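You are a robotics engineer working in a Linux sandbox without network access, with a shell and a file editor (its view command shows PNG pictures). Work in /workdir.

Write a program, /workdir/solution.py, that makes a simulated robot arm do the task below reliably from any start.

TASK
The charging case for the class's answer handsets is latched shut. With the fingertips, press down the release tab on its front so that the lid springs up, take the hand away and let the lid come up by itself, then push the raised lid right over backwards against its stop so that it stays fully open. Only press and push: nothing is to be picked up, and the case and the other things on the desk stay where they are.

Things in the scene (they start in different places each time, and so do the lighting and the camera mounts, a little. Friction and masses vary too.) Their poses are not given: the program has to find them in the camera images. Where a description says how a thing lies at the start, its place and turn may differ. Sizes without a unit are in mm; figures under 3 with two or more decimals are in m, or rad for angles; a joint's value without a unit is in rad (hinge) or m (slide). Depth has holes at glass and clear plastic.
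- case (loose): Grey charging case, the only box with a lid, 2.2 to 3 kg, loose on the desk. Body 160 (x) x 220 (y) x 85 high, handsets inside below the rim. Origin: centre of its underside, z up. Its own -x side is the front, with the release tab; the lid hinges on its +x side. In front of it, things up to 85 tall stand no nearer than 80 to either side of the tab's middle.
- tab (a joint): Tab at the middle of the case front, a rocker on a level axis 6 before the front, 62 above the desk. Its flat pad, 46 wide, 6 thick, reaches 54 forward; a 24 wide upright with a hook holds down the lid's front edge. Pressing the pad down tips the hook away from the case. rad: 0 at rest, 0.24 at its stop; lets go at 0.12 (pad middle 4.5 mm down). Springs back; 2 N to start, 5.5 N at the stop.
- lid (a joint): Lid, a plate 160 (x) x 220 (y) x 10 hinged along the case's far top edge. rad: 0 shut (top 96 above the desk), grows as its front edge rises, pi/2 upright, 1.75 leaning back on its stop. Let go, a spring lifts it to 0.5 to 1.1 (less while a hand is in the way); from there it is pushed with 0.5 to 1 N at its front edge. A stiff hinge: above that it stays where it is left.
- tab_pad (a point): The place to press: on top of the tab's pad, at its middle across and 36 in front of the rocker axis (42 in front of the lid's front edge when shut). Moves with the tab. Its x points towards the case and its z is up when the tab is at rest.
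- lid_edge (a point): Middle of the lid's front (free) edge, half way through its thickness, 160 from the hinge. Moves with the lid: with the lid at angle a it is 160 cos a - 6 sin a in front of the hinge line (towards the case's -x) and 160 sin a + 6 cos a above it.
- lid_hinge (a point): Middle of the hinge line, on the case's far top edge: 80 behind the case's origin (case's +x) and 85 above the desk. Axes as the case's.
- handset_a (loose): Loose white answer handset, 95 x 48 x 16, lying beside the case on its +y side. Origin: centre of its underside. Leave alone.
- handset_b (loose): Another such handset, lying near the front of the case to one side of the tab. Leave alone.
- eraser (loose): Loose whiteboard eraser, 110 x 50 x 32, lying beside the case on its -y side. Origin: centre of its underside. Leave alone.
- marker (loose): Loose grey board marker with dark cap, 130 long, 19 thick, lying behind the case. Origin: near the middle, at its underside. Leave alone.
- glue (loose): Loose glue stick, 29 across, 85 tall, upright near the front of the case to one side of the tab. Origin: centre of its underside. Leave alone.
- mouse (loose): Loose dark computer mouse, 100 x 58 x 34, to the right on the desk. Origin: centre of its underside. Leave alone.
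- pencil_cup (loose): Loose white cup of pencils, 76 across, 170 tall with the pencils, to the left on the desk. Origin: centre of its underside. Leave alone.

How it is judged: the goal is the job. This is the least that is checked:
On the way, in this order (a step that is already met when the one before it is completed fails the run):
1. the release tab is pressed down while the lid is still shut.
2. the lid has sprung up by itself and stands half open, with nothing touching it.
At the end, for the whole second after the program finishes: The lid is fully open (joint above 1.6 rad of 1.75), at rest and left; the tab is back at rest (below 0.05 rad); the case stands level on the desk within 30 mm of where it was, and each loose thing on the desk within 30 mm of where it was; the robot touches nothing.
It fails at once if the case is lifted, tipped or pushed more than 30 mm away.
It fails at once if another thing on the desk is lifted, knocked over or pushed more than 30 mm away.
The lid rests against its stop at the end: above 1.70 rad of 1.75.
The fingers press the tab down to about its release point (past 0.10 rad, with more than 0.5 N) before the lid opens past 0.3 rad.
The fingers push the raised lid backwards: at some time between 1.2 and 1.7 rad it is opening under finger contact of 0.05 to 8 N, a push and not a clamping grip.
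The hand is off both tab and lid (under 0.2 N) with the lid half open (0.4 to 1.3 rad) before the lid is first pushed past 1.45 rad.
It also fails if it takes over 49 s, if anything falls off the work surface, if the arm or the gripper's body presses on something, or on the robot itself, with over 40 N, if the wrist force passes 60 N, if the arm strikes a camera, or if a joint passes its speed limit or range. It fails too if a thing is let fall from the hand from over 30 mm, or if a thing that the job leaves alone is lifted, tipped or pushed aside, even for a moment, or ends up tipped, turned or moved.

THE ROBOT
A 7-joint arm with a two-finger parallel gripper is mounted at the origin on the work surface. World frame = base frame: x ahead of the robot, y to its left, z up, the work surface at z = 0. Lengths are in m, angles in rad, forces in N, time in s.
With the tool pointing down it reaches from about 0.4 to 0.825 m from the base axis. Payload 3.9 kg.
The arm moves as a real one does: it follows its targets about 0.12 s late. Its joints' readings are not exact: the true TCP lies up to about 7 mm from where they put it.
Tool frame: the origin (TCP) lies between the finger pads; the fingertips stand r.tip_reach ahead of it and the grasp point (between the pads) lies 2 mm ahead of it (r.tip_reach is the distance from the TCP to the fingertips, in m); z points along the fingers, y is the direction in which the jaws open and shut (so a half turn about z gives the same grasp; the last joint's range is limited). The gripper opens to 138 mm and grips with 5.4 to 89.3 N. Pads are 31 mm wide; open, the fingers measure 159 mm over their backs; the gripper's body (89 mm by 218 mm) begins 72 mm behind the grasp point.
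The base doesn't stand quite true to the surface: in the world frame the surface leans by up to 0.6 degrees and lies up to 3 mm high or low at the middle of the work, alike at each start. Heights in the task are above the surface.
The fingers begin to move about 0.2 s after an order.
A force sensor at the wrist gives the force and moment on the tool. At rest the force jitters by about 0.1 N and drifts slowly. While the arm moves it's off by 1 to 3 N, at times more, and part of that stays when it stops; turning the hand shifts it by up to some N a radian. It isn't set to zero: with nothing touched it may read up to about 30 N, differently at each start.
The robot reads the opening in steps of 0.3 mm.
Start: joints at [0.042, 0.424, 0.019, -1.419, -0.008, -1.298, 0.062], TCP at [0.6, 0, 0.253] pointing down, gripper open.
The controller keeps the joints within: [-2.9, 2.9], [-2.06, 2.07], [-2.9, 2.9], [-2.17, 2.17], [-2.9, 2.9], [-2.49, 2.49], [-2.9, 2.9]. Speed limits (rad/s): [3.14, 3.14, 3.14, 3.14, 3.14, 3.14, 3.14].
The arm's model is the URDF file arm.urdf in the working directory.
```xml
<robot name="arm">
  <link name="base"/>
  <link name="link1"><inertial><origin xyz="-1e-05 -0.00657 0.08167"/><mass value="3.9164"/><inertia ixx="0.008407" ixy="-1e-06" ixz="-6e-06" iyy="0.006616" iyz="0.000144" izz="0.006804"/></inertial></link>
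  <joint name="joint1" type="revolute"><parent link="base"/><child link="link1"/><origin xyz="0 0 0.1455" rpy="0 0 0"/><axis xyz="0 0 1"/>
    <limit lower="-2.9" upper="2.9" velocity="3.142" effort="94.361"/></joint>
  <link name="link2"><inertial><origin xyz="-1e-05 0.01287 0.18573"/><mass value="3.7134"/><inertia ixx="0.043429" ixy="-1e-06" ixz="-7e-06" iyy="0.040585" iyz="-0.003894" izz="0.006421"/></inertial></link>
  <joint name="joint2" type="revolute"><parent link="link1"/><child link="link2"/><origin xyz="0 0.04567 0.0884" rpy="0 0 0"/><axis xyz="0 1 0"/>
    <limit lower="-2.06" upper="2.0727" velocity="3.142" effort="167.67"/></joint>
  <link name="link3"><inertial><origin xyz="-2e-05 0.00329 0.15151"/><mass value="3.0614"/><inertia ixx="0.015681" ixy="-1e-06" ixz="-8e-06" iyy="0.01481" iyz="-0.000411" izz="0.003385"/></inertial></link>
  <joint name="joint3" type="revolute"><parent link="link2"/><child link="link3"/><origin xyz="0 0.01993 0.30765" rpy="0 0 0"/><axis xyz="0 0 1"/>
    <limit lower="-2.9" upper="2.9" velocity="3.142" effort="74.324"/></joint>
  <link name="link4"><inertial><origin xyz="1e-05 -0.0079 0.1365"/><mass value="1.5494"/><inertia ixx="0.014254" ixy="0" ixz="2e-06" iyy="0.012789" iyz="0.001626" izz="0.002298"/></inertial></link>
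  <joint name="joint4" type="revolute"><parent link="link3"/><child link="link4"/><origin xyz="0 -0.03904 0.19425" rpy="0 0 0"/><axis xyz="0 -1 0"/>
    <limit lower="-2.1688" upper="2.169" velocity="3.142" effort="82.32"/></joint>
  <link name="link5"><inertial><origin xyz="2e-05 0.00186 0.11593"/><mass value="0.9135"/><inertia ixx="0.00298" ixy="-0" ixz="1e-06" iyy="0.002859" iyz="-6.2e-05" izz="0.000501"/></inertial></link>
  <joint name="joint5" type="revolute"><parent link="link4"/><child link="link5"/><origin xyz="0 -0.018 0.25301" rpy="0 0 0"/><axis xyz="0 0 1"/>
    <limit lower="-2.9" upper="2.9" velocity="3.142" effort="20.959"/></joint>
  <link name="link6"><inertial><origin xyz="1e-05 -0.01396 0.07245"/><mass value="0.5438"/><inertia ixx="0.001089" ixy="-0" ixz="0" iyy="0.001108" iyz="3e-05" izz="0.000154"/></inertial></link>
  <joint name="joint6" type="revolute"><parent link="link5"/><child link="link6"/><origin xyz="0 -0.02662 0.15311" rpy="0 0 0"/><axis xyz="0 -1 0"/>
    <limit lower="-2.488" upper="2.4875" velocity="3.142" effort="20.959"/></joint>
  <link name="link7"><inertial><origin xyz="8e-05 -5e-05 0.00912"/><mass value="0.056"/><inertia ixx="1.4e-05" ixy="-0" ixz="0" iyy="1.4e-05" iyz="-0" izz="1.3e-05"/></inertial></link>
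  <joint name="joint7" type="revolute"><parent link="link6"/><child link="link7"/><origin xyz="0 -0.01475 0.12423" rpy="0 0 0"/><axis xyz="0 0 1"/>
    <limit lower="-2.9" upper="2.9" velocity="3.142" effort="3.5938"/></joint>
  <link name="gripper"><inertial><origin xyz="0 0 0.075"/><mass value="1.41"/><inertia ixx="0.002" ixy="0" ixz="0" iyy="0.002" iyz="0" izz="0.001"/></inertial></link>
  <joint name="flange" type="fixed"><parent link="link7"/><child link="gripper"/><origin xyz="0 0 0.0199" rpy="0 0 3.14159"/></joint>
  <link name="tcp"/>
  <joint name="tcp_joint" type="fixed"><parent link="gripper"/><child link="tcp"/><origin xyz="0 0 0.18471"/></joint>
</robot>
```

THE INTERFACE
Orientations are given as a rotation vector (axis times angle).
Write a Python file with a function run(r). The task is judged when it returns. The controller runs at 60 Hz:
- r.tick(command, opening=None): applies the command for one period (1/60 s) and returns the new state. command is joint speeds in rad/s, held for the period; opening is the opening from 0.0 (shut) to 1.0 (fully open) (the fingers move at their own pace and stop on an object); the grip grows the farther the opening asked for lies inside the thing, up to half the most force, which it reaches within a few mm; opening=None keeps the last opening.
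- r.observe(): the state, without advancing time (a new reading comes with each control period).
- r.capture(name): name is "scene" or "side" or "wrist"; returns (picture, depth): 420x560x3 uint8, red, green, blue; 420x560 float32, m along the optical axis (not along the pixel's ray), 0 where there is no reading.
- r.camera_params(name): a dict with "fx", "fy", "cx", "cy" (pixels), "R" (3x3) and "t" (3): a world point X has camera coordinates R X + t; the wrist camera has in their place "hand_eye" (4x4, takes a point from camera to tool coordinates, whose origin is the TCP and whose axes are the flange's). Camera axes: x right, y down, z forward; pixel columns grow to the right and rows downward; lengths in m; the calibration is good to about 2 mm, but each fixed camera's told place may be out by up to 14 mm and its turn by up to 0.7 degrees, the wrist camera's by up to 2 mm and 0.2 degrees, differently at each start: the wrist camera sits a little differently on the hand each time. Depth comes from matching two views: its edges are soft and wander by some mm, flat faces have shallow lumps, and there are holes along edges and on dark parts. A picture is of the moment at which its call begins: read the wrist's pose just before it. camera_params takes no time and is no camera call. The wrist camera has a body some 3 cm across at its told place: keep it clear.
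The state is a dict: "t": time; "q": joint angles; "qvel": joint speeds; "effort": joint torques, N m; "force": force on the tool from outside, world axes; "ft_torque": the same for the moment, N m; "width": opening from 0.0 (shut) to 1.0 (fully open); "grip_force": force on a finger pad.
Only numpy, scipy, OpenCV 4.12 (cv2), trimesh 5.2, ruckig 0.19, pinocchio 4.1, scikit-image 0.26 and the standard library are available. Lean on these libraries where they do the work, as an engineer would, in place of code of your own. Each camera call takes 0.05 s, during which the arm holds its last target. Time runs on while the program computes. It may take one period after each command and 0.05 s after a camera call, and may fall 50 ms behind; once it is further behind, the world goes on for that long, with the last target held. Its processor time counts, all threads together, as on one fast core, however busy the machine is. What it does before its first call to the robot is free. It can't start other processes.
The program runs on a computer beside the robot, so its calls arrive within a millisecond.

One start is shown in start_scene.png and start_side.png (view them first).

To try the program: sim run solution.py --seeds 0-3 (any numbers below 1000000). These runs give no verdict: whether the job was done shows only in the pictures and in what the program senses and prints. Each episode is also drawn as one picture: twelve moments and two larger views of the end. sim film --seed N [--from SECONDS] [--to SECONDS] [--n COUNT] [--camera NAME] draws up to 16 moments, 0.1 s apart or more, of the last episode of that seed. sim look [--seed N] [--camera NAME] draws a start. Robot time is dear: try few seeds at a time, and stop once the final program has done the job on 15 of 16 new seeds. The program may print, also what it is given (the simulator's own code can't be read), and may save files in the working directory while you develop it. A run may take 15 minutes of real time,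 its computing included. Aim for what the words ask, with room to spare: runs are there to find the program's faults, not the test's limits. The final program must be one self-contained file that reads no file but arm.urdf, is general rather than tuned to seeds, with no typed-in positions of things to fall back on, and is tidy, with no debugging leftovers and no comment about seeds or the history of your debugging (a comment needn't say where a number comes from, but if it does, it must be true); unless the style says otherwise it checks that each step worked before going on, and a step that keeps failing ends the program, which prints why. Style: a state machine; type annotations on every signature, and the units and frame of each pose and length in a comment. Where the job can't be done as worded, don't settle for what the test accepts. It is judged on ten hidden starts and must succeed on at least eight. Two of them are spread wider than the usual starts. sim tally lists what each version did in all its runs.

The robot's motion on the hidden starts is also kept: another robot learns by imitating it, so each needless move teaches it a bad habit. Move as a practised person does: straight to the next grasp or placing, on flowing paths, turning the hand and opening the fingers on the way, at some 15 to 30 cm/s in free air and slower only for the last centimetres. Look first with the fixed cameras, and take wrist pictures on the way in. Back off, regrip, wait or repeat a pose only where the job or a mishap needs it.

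View /workdir/start_scene.png

View /workdir/start_side.png

```bash
cd /workdir; ls -la; sim --help; sim run --help; sim film --help; sim look --help; nproc; cat arm.urdf | wc
```

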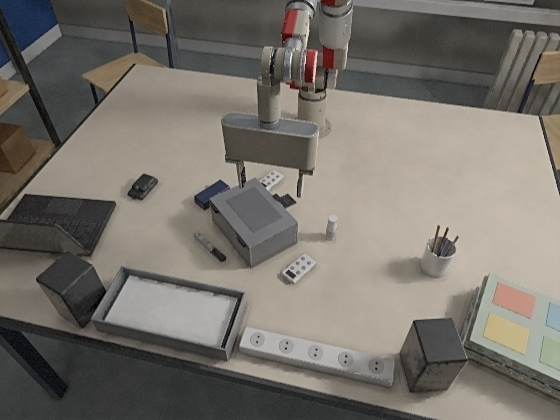

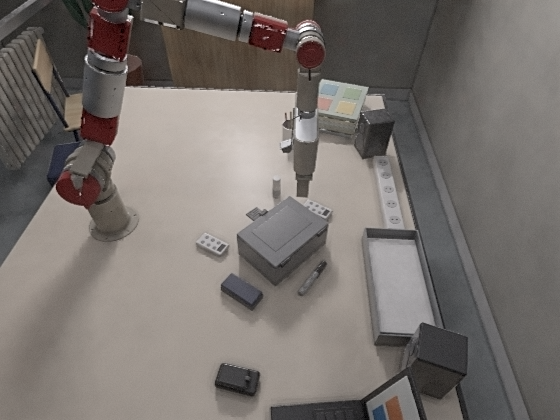

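```text
total 644
drwxr-xr-x  3 agent agent   4096 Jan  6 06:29 .
drwxr-xr-x 23 root  root    4096 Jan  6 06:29 ..
-rw-r--r--  1 agent agent   3475 Jan  1  1970 arm.urdf
drwxr-xr-x  2 agent agent   4096 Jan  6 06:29 pics
-rw-r--r--  1 agent agent 317257 Jan  1  1970 start_scene.png
-rw-r--r--  1 agent agent 320287 Jan  1  1970 start_side.png
usage: sim [-h] {run,look,film,tally} ...

positional arguments:
  {run,look,film,tally}

options:
  -h, --help            show this help message and exit
usage: sim run [-h] [--seeds SEEDS] [--film] program

positional arguments:
  program

options:
  -h, --help     show this help message and exit
  --seeds SEEDS
  --film
usage: sim film [-h] [--seed SEED] [--from START] [--to STOP] [--n N]
                [--camera CAMERA]

options:
  -h, --help       show this help message and exit
  --seed SEED
  --from START
  --to STOP
  --n N
  --camera CAMERA
usage: sim look [-h] [--seed SEED] [--camera CAMERA]

options:
  -h, --help       show this help message and exit
  --seed SEED
  --camera CAMERA
4
     27     255    3475
```

```bash
cd /workdir; cat > cap.py <<'E'
import numpy as np, pickle, time
def run(r):
    d={}
    d['s']=r.observe(); d['tip']=r.tip_reach
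    for n in ('scene','side','wrist'):
        d[n]=r.capture(n); d[n+'_p']=r.camera_params(n)
    print(d['s'], d['tip'], [a for a in dir(r) if a[0]!='_'])
    for n in ('scene','side','wrist'): print(d[n+'_p'])
    pickle.dump(d,open('data_%d.pkl'%time.time_ns(),'wb'))
E
time sim run cap.py --seeds 0-7 | head -90; ls . pics
```

```text
seed 0: ran (1.45 s)
  peaks (forces smoothed over 0.04 s; joint_speed as a share of its limit): {'wrist_N': 0.05, 'joint_speed': 0.0}
  printed:
    {'t': 0.0, 'q': array([ 0.0460613 ,  0.42435131,  0.02616211, -1.41977494, -0.00536647,
           -1.29781241,  0.06407045]), 'qvel': array([-0.00167782, -0.00135299, -0.00131007,  0.00133144,  0.00052833,
            0.00183496, -0.00023114]), 'effort': array([-7.62661257e-02, -4.23968257e+01, -1.03124046e+00,  1.94572414e+01,
           -9.21357579e-01, -1.15272233e-01,  8.84644483e-03]), 'force': array([  7.29856207,  14.13528441, -23.6834548 ]), 'ft_torque': array([ 0.25978045, -0.18182485, -0.02958846]), 'grip_force': 0.0, 'width': 0.9989242622474196} 0.014 ['IKError', 'camera_params', 'capture', 'observe', 'tick', 'tip_reach']
    {'fx': 448.9073733224157, 'fy': 448.9073733224157, 'cx': 278.50146828070933, 'cy': 207.16055265601722, 'R': array([[-0.2174926 ,  0.97595707,  0.01430981],
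           [ 0.71806408,  0.16991685, -0.67491647],
           [-0.66112098, -0.13651398, -0.73775537]]), 't': array([ 0.09704127, -0.30559776,  1.70823021])}
    {'fx': 377.22676691268975, 'fy': 377.22676691268975, 'cx': 275.2294091922589, 'cy': 209.38114165560742, 'R': array([[ 0.99838478,  0.05643574,  0.00654562],
           [ 0.04554281, -0.72610902, -0.68606964],
           [-0.03396602,  0.68525959, -0.72750643]]), 't': array([-0.51413761,  0.02538008,  1.21368211])}
    {'fx': 423.53306086334146, 'fy': 423.53306086334146, 'cx': 274.586222940605, 'cy': 217.64873383648805, 'hand_eye': array([[ 4.56176348e-04, -9.71436394e-01, -2.37299651e-01,
             7.01061002e-02],
           [ 9.99999724e-01,  3.03841229e-04,  6.78525206e-04,
             7.41301045e-03],
           [-5.87042662e-04, -2.37299895e-01,  9.71436264e-01,
            -1.64623208e-01],
           [ 0.00000000e+00,  0.00000000e+00,  0.00000000e+00,
             1.00000000e+00]])}
seed 1: ran (1.45 s)
  peaks (forces smoothed over 0.04 s; joint_speed as a share of its limit): {'wrist_N': 0.05, 'joint_speed': 0.0}
  printed:
    {'t': 0.0, 'q': array([ 0.0460681 ,  0.42435753,  0.02615264, -1.4197817 , -0.00536455,
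           -1.29779445,  0.06405702]), 'qvel': array([-1.52944691e-03, -9.76173125e-04,  6.25739897e-04,  2.20920624e-03,
            6.55691350e-04,  1.06479373e-03,  5.95518133e-05]), 'effort': array([-7.49755711e-02, -4.23872227e+01, -1.02662397e+00,  1.94686726e+01,
           -9.12803392e-01, -1.11584026e-01,  8.69608843e-03]), 'force': array([  2.13466313, -13.39897008,  -6.10503211]), 'ft_torque': array([-0.03658736,  0.08290511, -0.20442324]), 'grip_force': 0.0, 'width': 0.9989242622474196} 0.014 ['IKError', 'camera_params', 'capture', 'observe', 'tick', 'tip_reach']
    {'fx': 448.9073733224157, 'fy': 448.9073733224157, 'cx': 278.50146828070933, 'cy': 207.16055265601722, 'R': array([[-0.18985027,  0.98173661,  0.01225172],
           [ 0.71716759,  0.14718825, -0.68118006],
           [-0.67054271, -0.12053568, -0.7320134 ]]), 't': array([ 0.08062278, -0.32672268,  1.6804312 ])}
    {'fx': 377.22676691268975, 'fy': 377.22676691268975, 'cx': 275.2294091922589, 'cy': 209.38114165560742, 'R': array([[ 0.99949052,  0.02744534, -0.01629283],
           [ 0.00927777, -0.73825948, -0.67445301],
           [-0.03053893,  0.67395823, -0.73813798]]), 't': array([-0.51666037,  0.04575256,  1.21484365])}
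    {'fx': 423.53306086334146, 'fy': 423.53306086334146, 'cx': 274.586222940605, 'cy': 217.64873383648805, 'hand_eye': array([[ 4.56176348e-04, -9.71436394e-01, -2.37299651e-01,
             7.01060816e-02],
           [ 9.99999724e-01,  3.03841229e-04,  6.78525206e-04,
             7.41284022e-03],
           [-5.87042662e-04, -2.37299895e-01,  9.71436264e-01,
            -1.64626625e-01],
           [ 0.00000000e+00,  0.00000000e+00,  0.00000000e+00,
             1.00000000e+00]])}
seed 2: ran (1.45 s)
  peaks (forces smoothed over 0.04 s; joint_speed as a share of its limit): {'wrist_N': 0.05, 'joint_speed': 0.0}
  printed:
    {'t': 0.0, 'q': array([ 0.04607724,  0.42435777,  0.02615701, -1.41977557, -0.00537194,
           -1.29778899,  0.06406155]), 'qvel': array([-3.06818832e-05, -5.71344089e-04,  1.38294973e-04,  5.91737576e-04,
            5.30437330e-04,  5.47077610e-04, -2.54089385e-04]), 'effort': array([-7.64393666e-02, -4.23960372e+01, -1.04097634e+00,  1.94571366e+01,
           -9.18726748e-01, -1.14620494e-01, -1.54066602e-03]), 'force': array([ -0.54473399,  -5.16882779, -20.30411307]), 'ft_torque': array([ 0.35221796, -0.03019242, -0.00253504]), 'grip_force': 0.0, 'width': 0.9989242622474196} 0.014 ['IKError', 'camera_params', 'capture', 'observe', 'tick', 'tip_reach']
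    {'fx': 448.9073733224157, 'fy': 448.9073733224157, 'cx': 278.50146828070933, 'cy': 207.16055265601722, 'R': array([[-0.21809851,  0.97589945, -0.0073003 ],
           [ 0.71866504,  0.1555407 , -0.67773715],
           [-0.66026782, -0.15305994, -0.73526802]]), 't': array([ 0.11177895, -0.3297388 ,  1.7044873 ])}
    {'fx': 377.22676691268975, 'fy': 377.22676691268975, 'cx': 275.2294091922589, 'cy': 209.38114165560742, 'R': array([[ 0.99888158,  0.04216565,  0.0213925 ],
           [ 0.04582558, -0.75192843, -0.6576501 ],
           [-0.01164462,  0.6578949 , -0.75301972]]), 't': array([-0.53883197,  0.02148985,  1.21735717])}
    {'fx': 423.53306086334146, 'fy': 423.53306086334146, 'cx': 274.586222940605, 'cy': 217.64873383648805, 'hand_eye': array([[ 4.56176348e-04, -9.71436394e-01, -2.37299651e-01,
             7.01017996e-02],
           [ 9.99999724e-01,  3.03841229e-04,  6.78525206e-04,
             7.41272076e-03],
           [-5.87042662e-04, -2.37299895e-01,  9.71436264e-01,
            -1.64630537e-01],
           [ 0.00000000e+00,  0.00000000e+00,  0.00000000e+00,
             1.00000000e+00]])}
seed 3: ran (1.45 s)
  peaks (forces smoothed over 0.04 s; joint_speed as a share of its limit): {'wrist_N': 0.05, 'joint_speed': 0.0}
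  printed:
    {'t': 0.0, 'q': array([ 0.04607065,  0.42435654,  0.02615022, -1.41977635, -0.00535541,
           -1.29779802,  0.06406369]), 'qvel': array([-5.60309893e-04, -3.71092837e-04, -6.69992860e-04,  8.27977680e-04,
            3.88643640e-05, -3.22736977e-04, -3.86406227e-04]), 'effort': array([-6.66898673e-02, -4.23919364e+01, -1.03596275e+00,  1.94483667e+01,
           -9.18976407e-01, -1.09046700e-01,  1.07002656e-02]), 'force': array([ 6.64864136, -0.06418841,  0.54774141]), 'ft_torque': array([-0.00307778, -0.09086935,  0.00736749]), 'grip_force': 0.0, 'width': 0.9989242622474196} 0.014 ['IKError', 'camera_params', 'capture', 'observe', 'tick', 'tip_reach']
    {'fx': 448.9073733224157, 'fy': 448.9073733224157, 'cx': 278.50146828070933, 'cy': 207.16055265601722, 'R': array([[-0.2155108 ,  0.9764801 , -0.00645817],
           [ 0.72070783,  0.15459199, -0.67578217],
           [-0.65888946, -0.15029281, -0.73707309]]), 't': array([ 0.12092694, -0.33236415,  1.70436184])}
    {'fx': 377.22676691268975, 'fy': 377.22676691268975, 'cx': 275.2294091922589, 'cy': 209.38114165560742, 'R': array([[ 0.99886169,  0.04534898,  0.01479201],
           [ 0.0435911 , -0.74189521, -0.66909739],
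           [-0.01936876,  0.66898054, -0.74302751]]), 't': array([-0.5114081 ,  0.0259953 ,  1.18869225])}
    {'fx': 423.53306086334146, 'fy': 423.53306086334146, 'cx': 274.586222940605, 'cy': 217.64873383648805, 'hand_eye': array([[ 4.56176348e-04, -9.71436394e-01, -2.37299651e-01,
             7.01046321e-02],
           [ 9.99999724e-01,  3.03841229e-04,  6.78525206e-04,
             7.41292785e-03],
           [-5.87042662e-04, -2.37299895e-01,  9.71436264e-01,
            -1.64625285e-01],
           [ 0.00000000e+00,  0.00000000e+00,  0.00000000e+00,
             1.00000000e+00]])}
seed 4: ran (1.45 s)
  peaks (forces smoothed over 0.04 s; joint_speed as a share of its limit): {'wrist_N': 0.05, 'joint_speed': 0.0}
  printed:
    {'t': 0.0, 'q': array([ 0.0460697 ,  0.42435782,  0.02615509, -1.4197709 , -0.00536314,
           -1.29779849,  0.06404895]), 'qvel': array([-9.56540139e-04, -1.38334386e-03, -9.35571600e-04,  1.57073764e-03,
            4.28009679e-04,  9.13753708e-05, -3.89036971e-04]), 'effort': array([-7.29931805e-02, -4.24038089e+01, -1.03947198e+00,  1.94588977e+01,
.:
arm.urdf
cap.py
data_1799217013833419459.pkl
data_1799217013841498875.pkl
data_1799217013861849410.pkl
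data_1799217013913125736.pkl
data_1799217017199006077.pkl
data_1799217017500675112.pkl
data_1799217017534712777.pkl
data_1799217017546773545.pkl
pics
start_scene.png
start_side.png

pics:

real	0m7.415s
user	0m0.032s
sys	0m0.003s
```

```bash
cd /workdir; mkdir -p dev; mv data_*.pkl dev/; cat > dev/v.py <<'E'
import pickle,glob,numpy as np,cv2
fs=sorted(glob.glob('dev/data_*.pkl'))
for n in ('scene','side','wrist'):
    ims=[pickle.load(open(f,'rb'))[n][0][:,:,::-1] for f in fs]
    cv2.imwrite('dev/%s.png'%n,np.vstack([np.hstack(ims[:3]),np.hstack(ims[3:6]),np.hstack(ims[6:8]+[ims[0]*0])]))
E
python3 dev/v.py; ls pics
```

View /workdir/dev/side.png

View /workdir/dev/wrist.png

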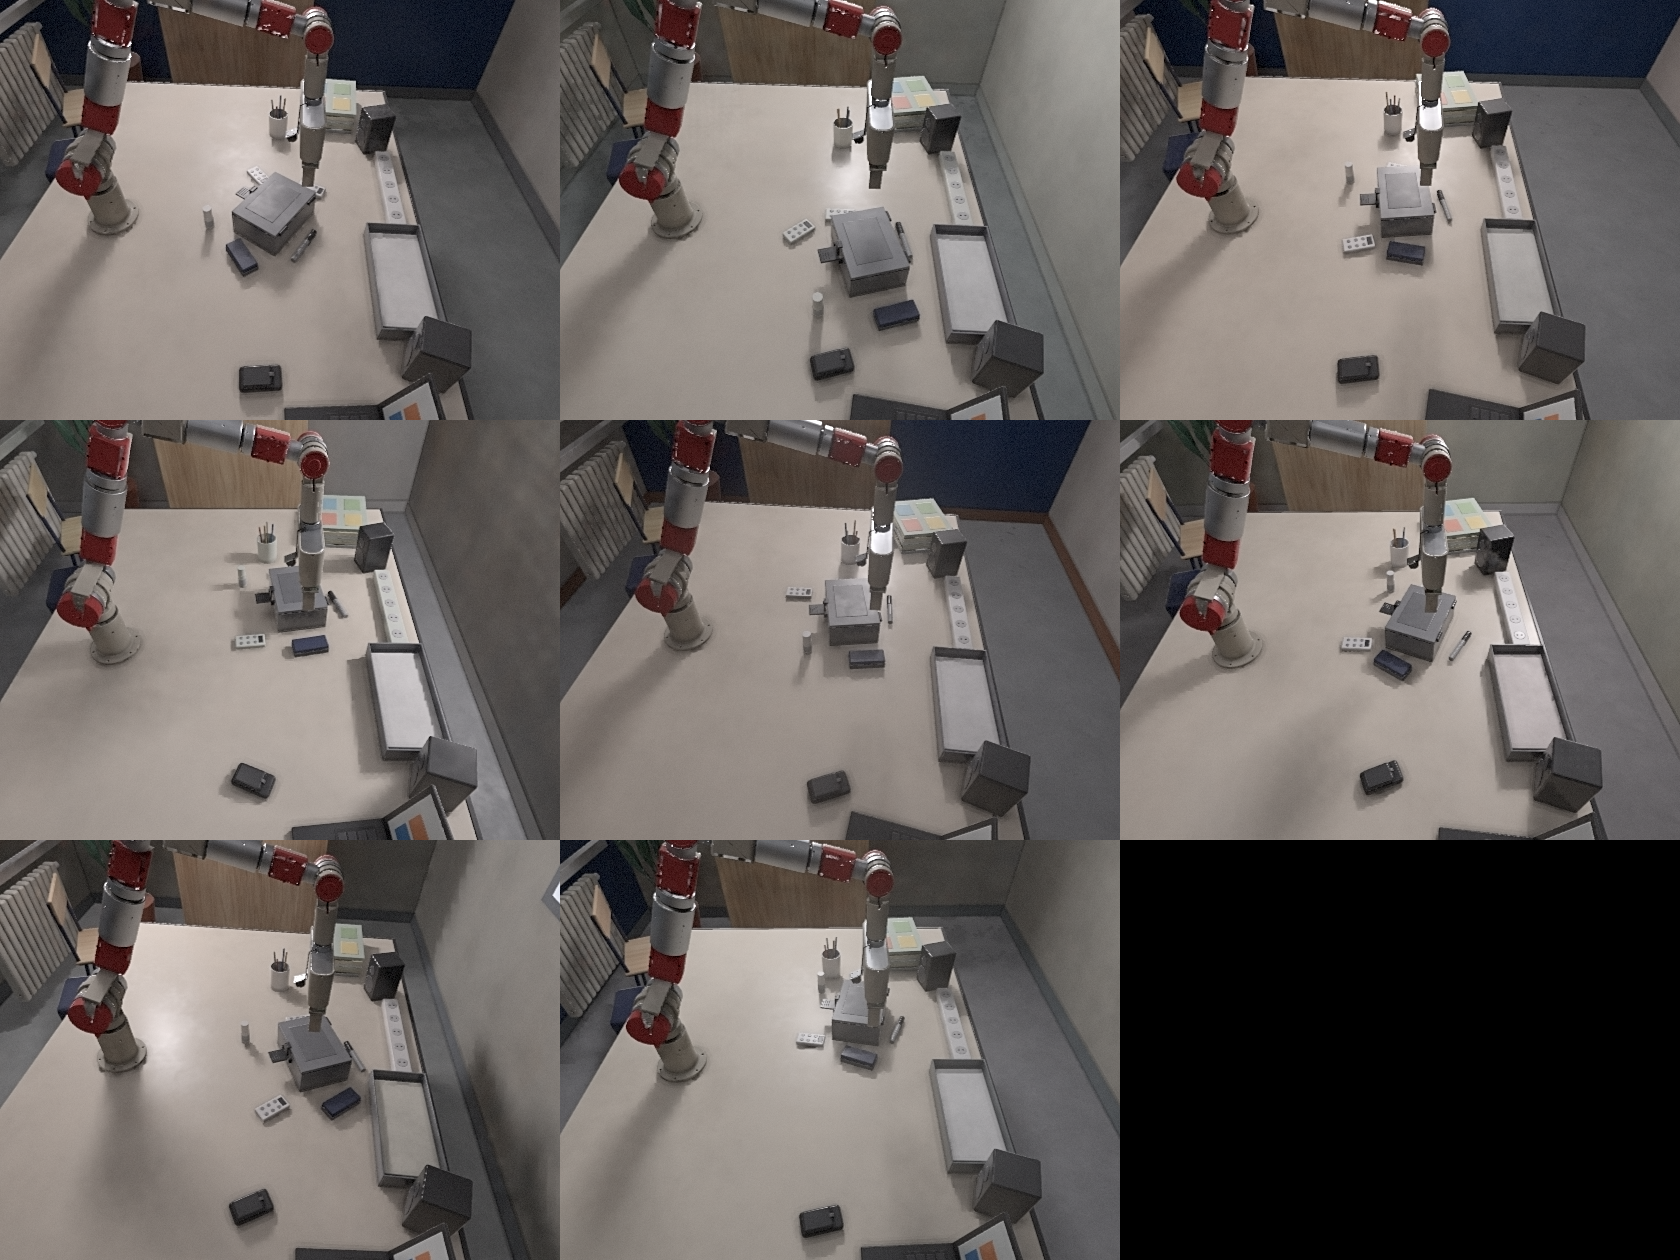

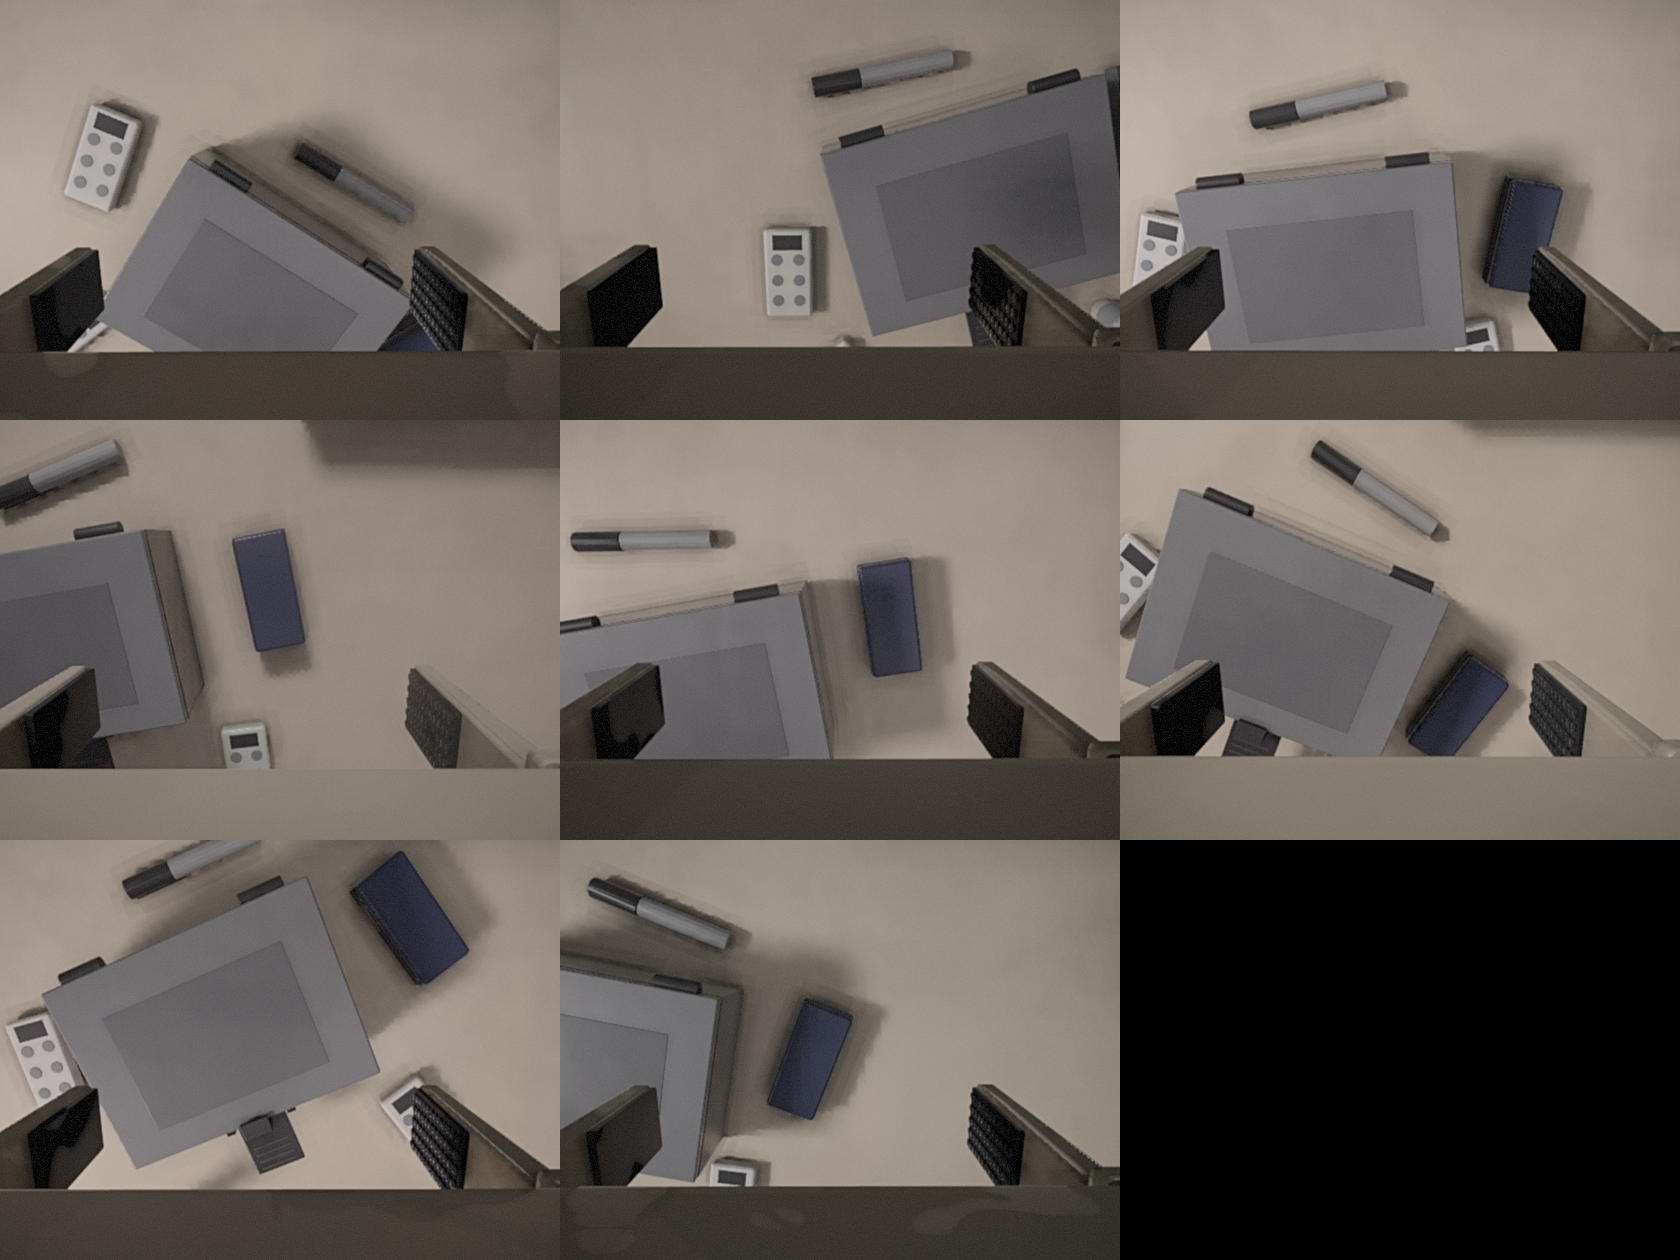

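```bash
cd /workdir; cat > dev/h.py <<'E'
import pickle,glob,numpy as np,cv2,pinocchio as pin
np.set_printoptions(precision=4,suppress=True)
m=pin.buildModelFromUrdf('arm.urdf');da=m.createData();fid=m.getFrameId('tcp')
def fk(q):
    pin.framesForwardKinematics(m,da,q);return da.oMf[fid].homogeneous.copy()
def cloud(d,n):
    p=d[n+'_p'];z=d[n][1];v,u=np.mgrid[:420,:560]
    P=np.stack([(u-p['cx'])/p['fx']*z,(v-p['cy'])/p['fy']*z,z],-1)[z>0]
    if n=='wrist':
        T=fk(d['s']['q'])@p['hand_eye'];return P@T[:3,:3].T+T[:3,3]
    return (P-p['t'])@p['R']
if __name__=='__main__':
  fs=sorted(glob.glob('dev/data_*.pkl'));rows=[]
  for f in [fs[i] for i in (0,3,6,7)]:
    d=pickle.load(open(f,'rb'));row=[]
    for n in ('scene','side','wrist'):
        P=cloud(d,n);P=P[(P[:,2]<.2)]
        im=np.zeros((400,400,3),np.uint8);i=((P[:,0]-.3)/.0015).astype(int);j=((.3-P[:,1])/.0015).astype(int)
        k=(i>=0)&(i<400)&(j>=0)&(j<400);o=np.argsort(P[k,2])
        c=cv2.applyColorMap(np.clip((P[k,2]+.02)/.14*255,0,255).astype(np.uint8)[:,None],cv2.COLORMAP_TURBO)[:,0]
        im[j[k][o],i[k][o]]=c[o];row.append(im)
    rows.append(np.hstack(row))
  cv2.imwrite('dev/h.png',np.vstack(rows))
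  print(fk(d['s']['q']),fk(d['s']['q'])@d['wrist_p']['hand_eye'])
  for n in('scene','side'):print(-d[n+'_p']['R'].T@d[n+'_p']['t'])
E
python3 dev/h.py
python3 -c "
import cv2
a=cv2.imread('start_side.png')[10:290,220:380];b=cv2.imread('start_scene.png')[0:280,200:360]
import numpy as np
cv2.imwrite('dev/z.png',cv2.resize(np.hstack([a,b]),None,fx=4,fy=4,interpolation=cv2.INTER_CUBIC))"
```

View /workdir/dev/h.png

View /workdir/dev/z.png

```text
[[ 1.      0.0073 -0.0006  0.6002]
 [ 0.0073 -1.      0.0056  0.0072]
 [-0.0006 -0.0056 -1.      0.252 ]
 [ 0.      0.      0.      1.    ]] [[ 0.0077 -0.9713 -0.2379  0.6704]
 [-1.     -0.0087  0.003  -0.0006]
 [-0.005   0.2379 -0.9713  0.4166]
 [ 0.      0.      0.      1.    ]]
[1.3623 0.18   1.0085]
[ 0.5328 -0.7841  0.9289]
```

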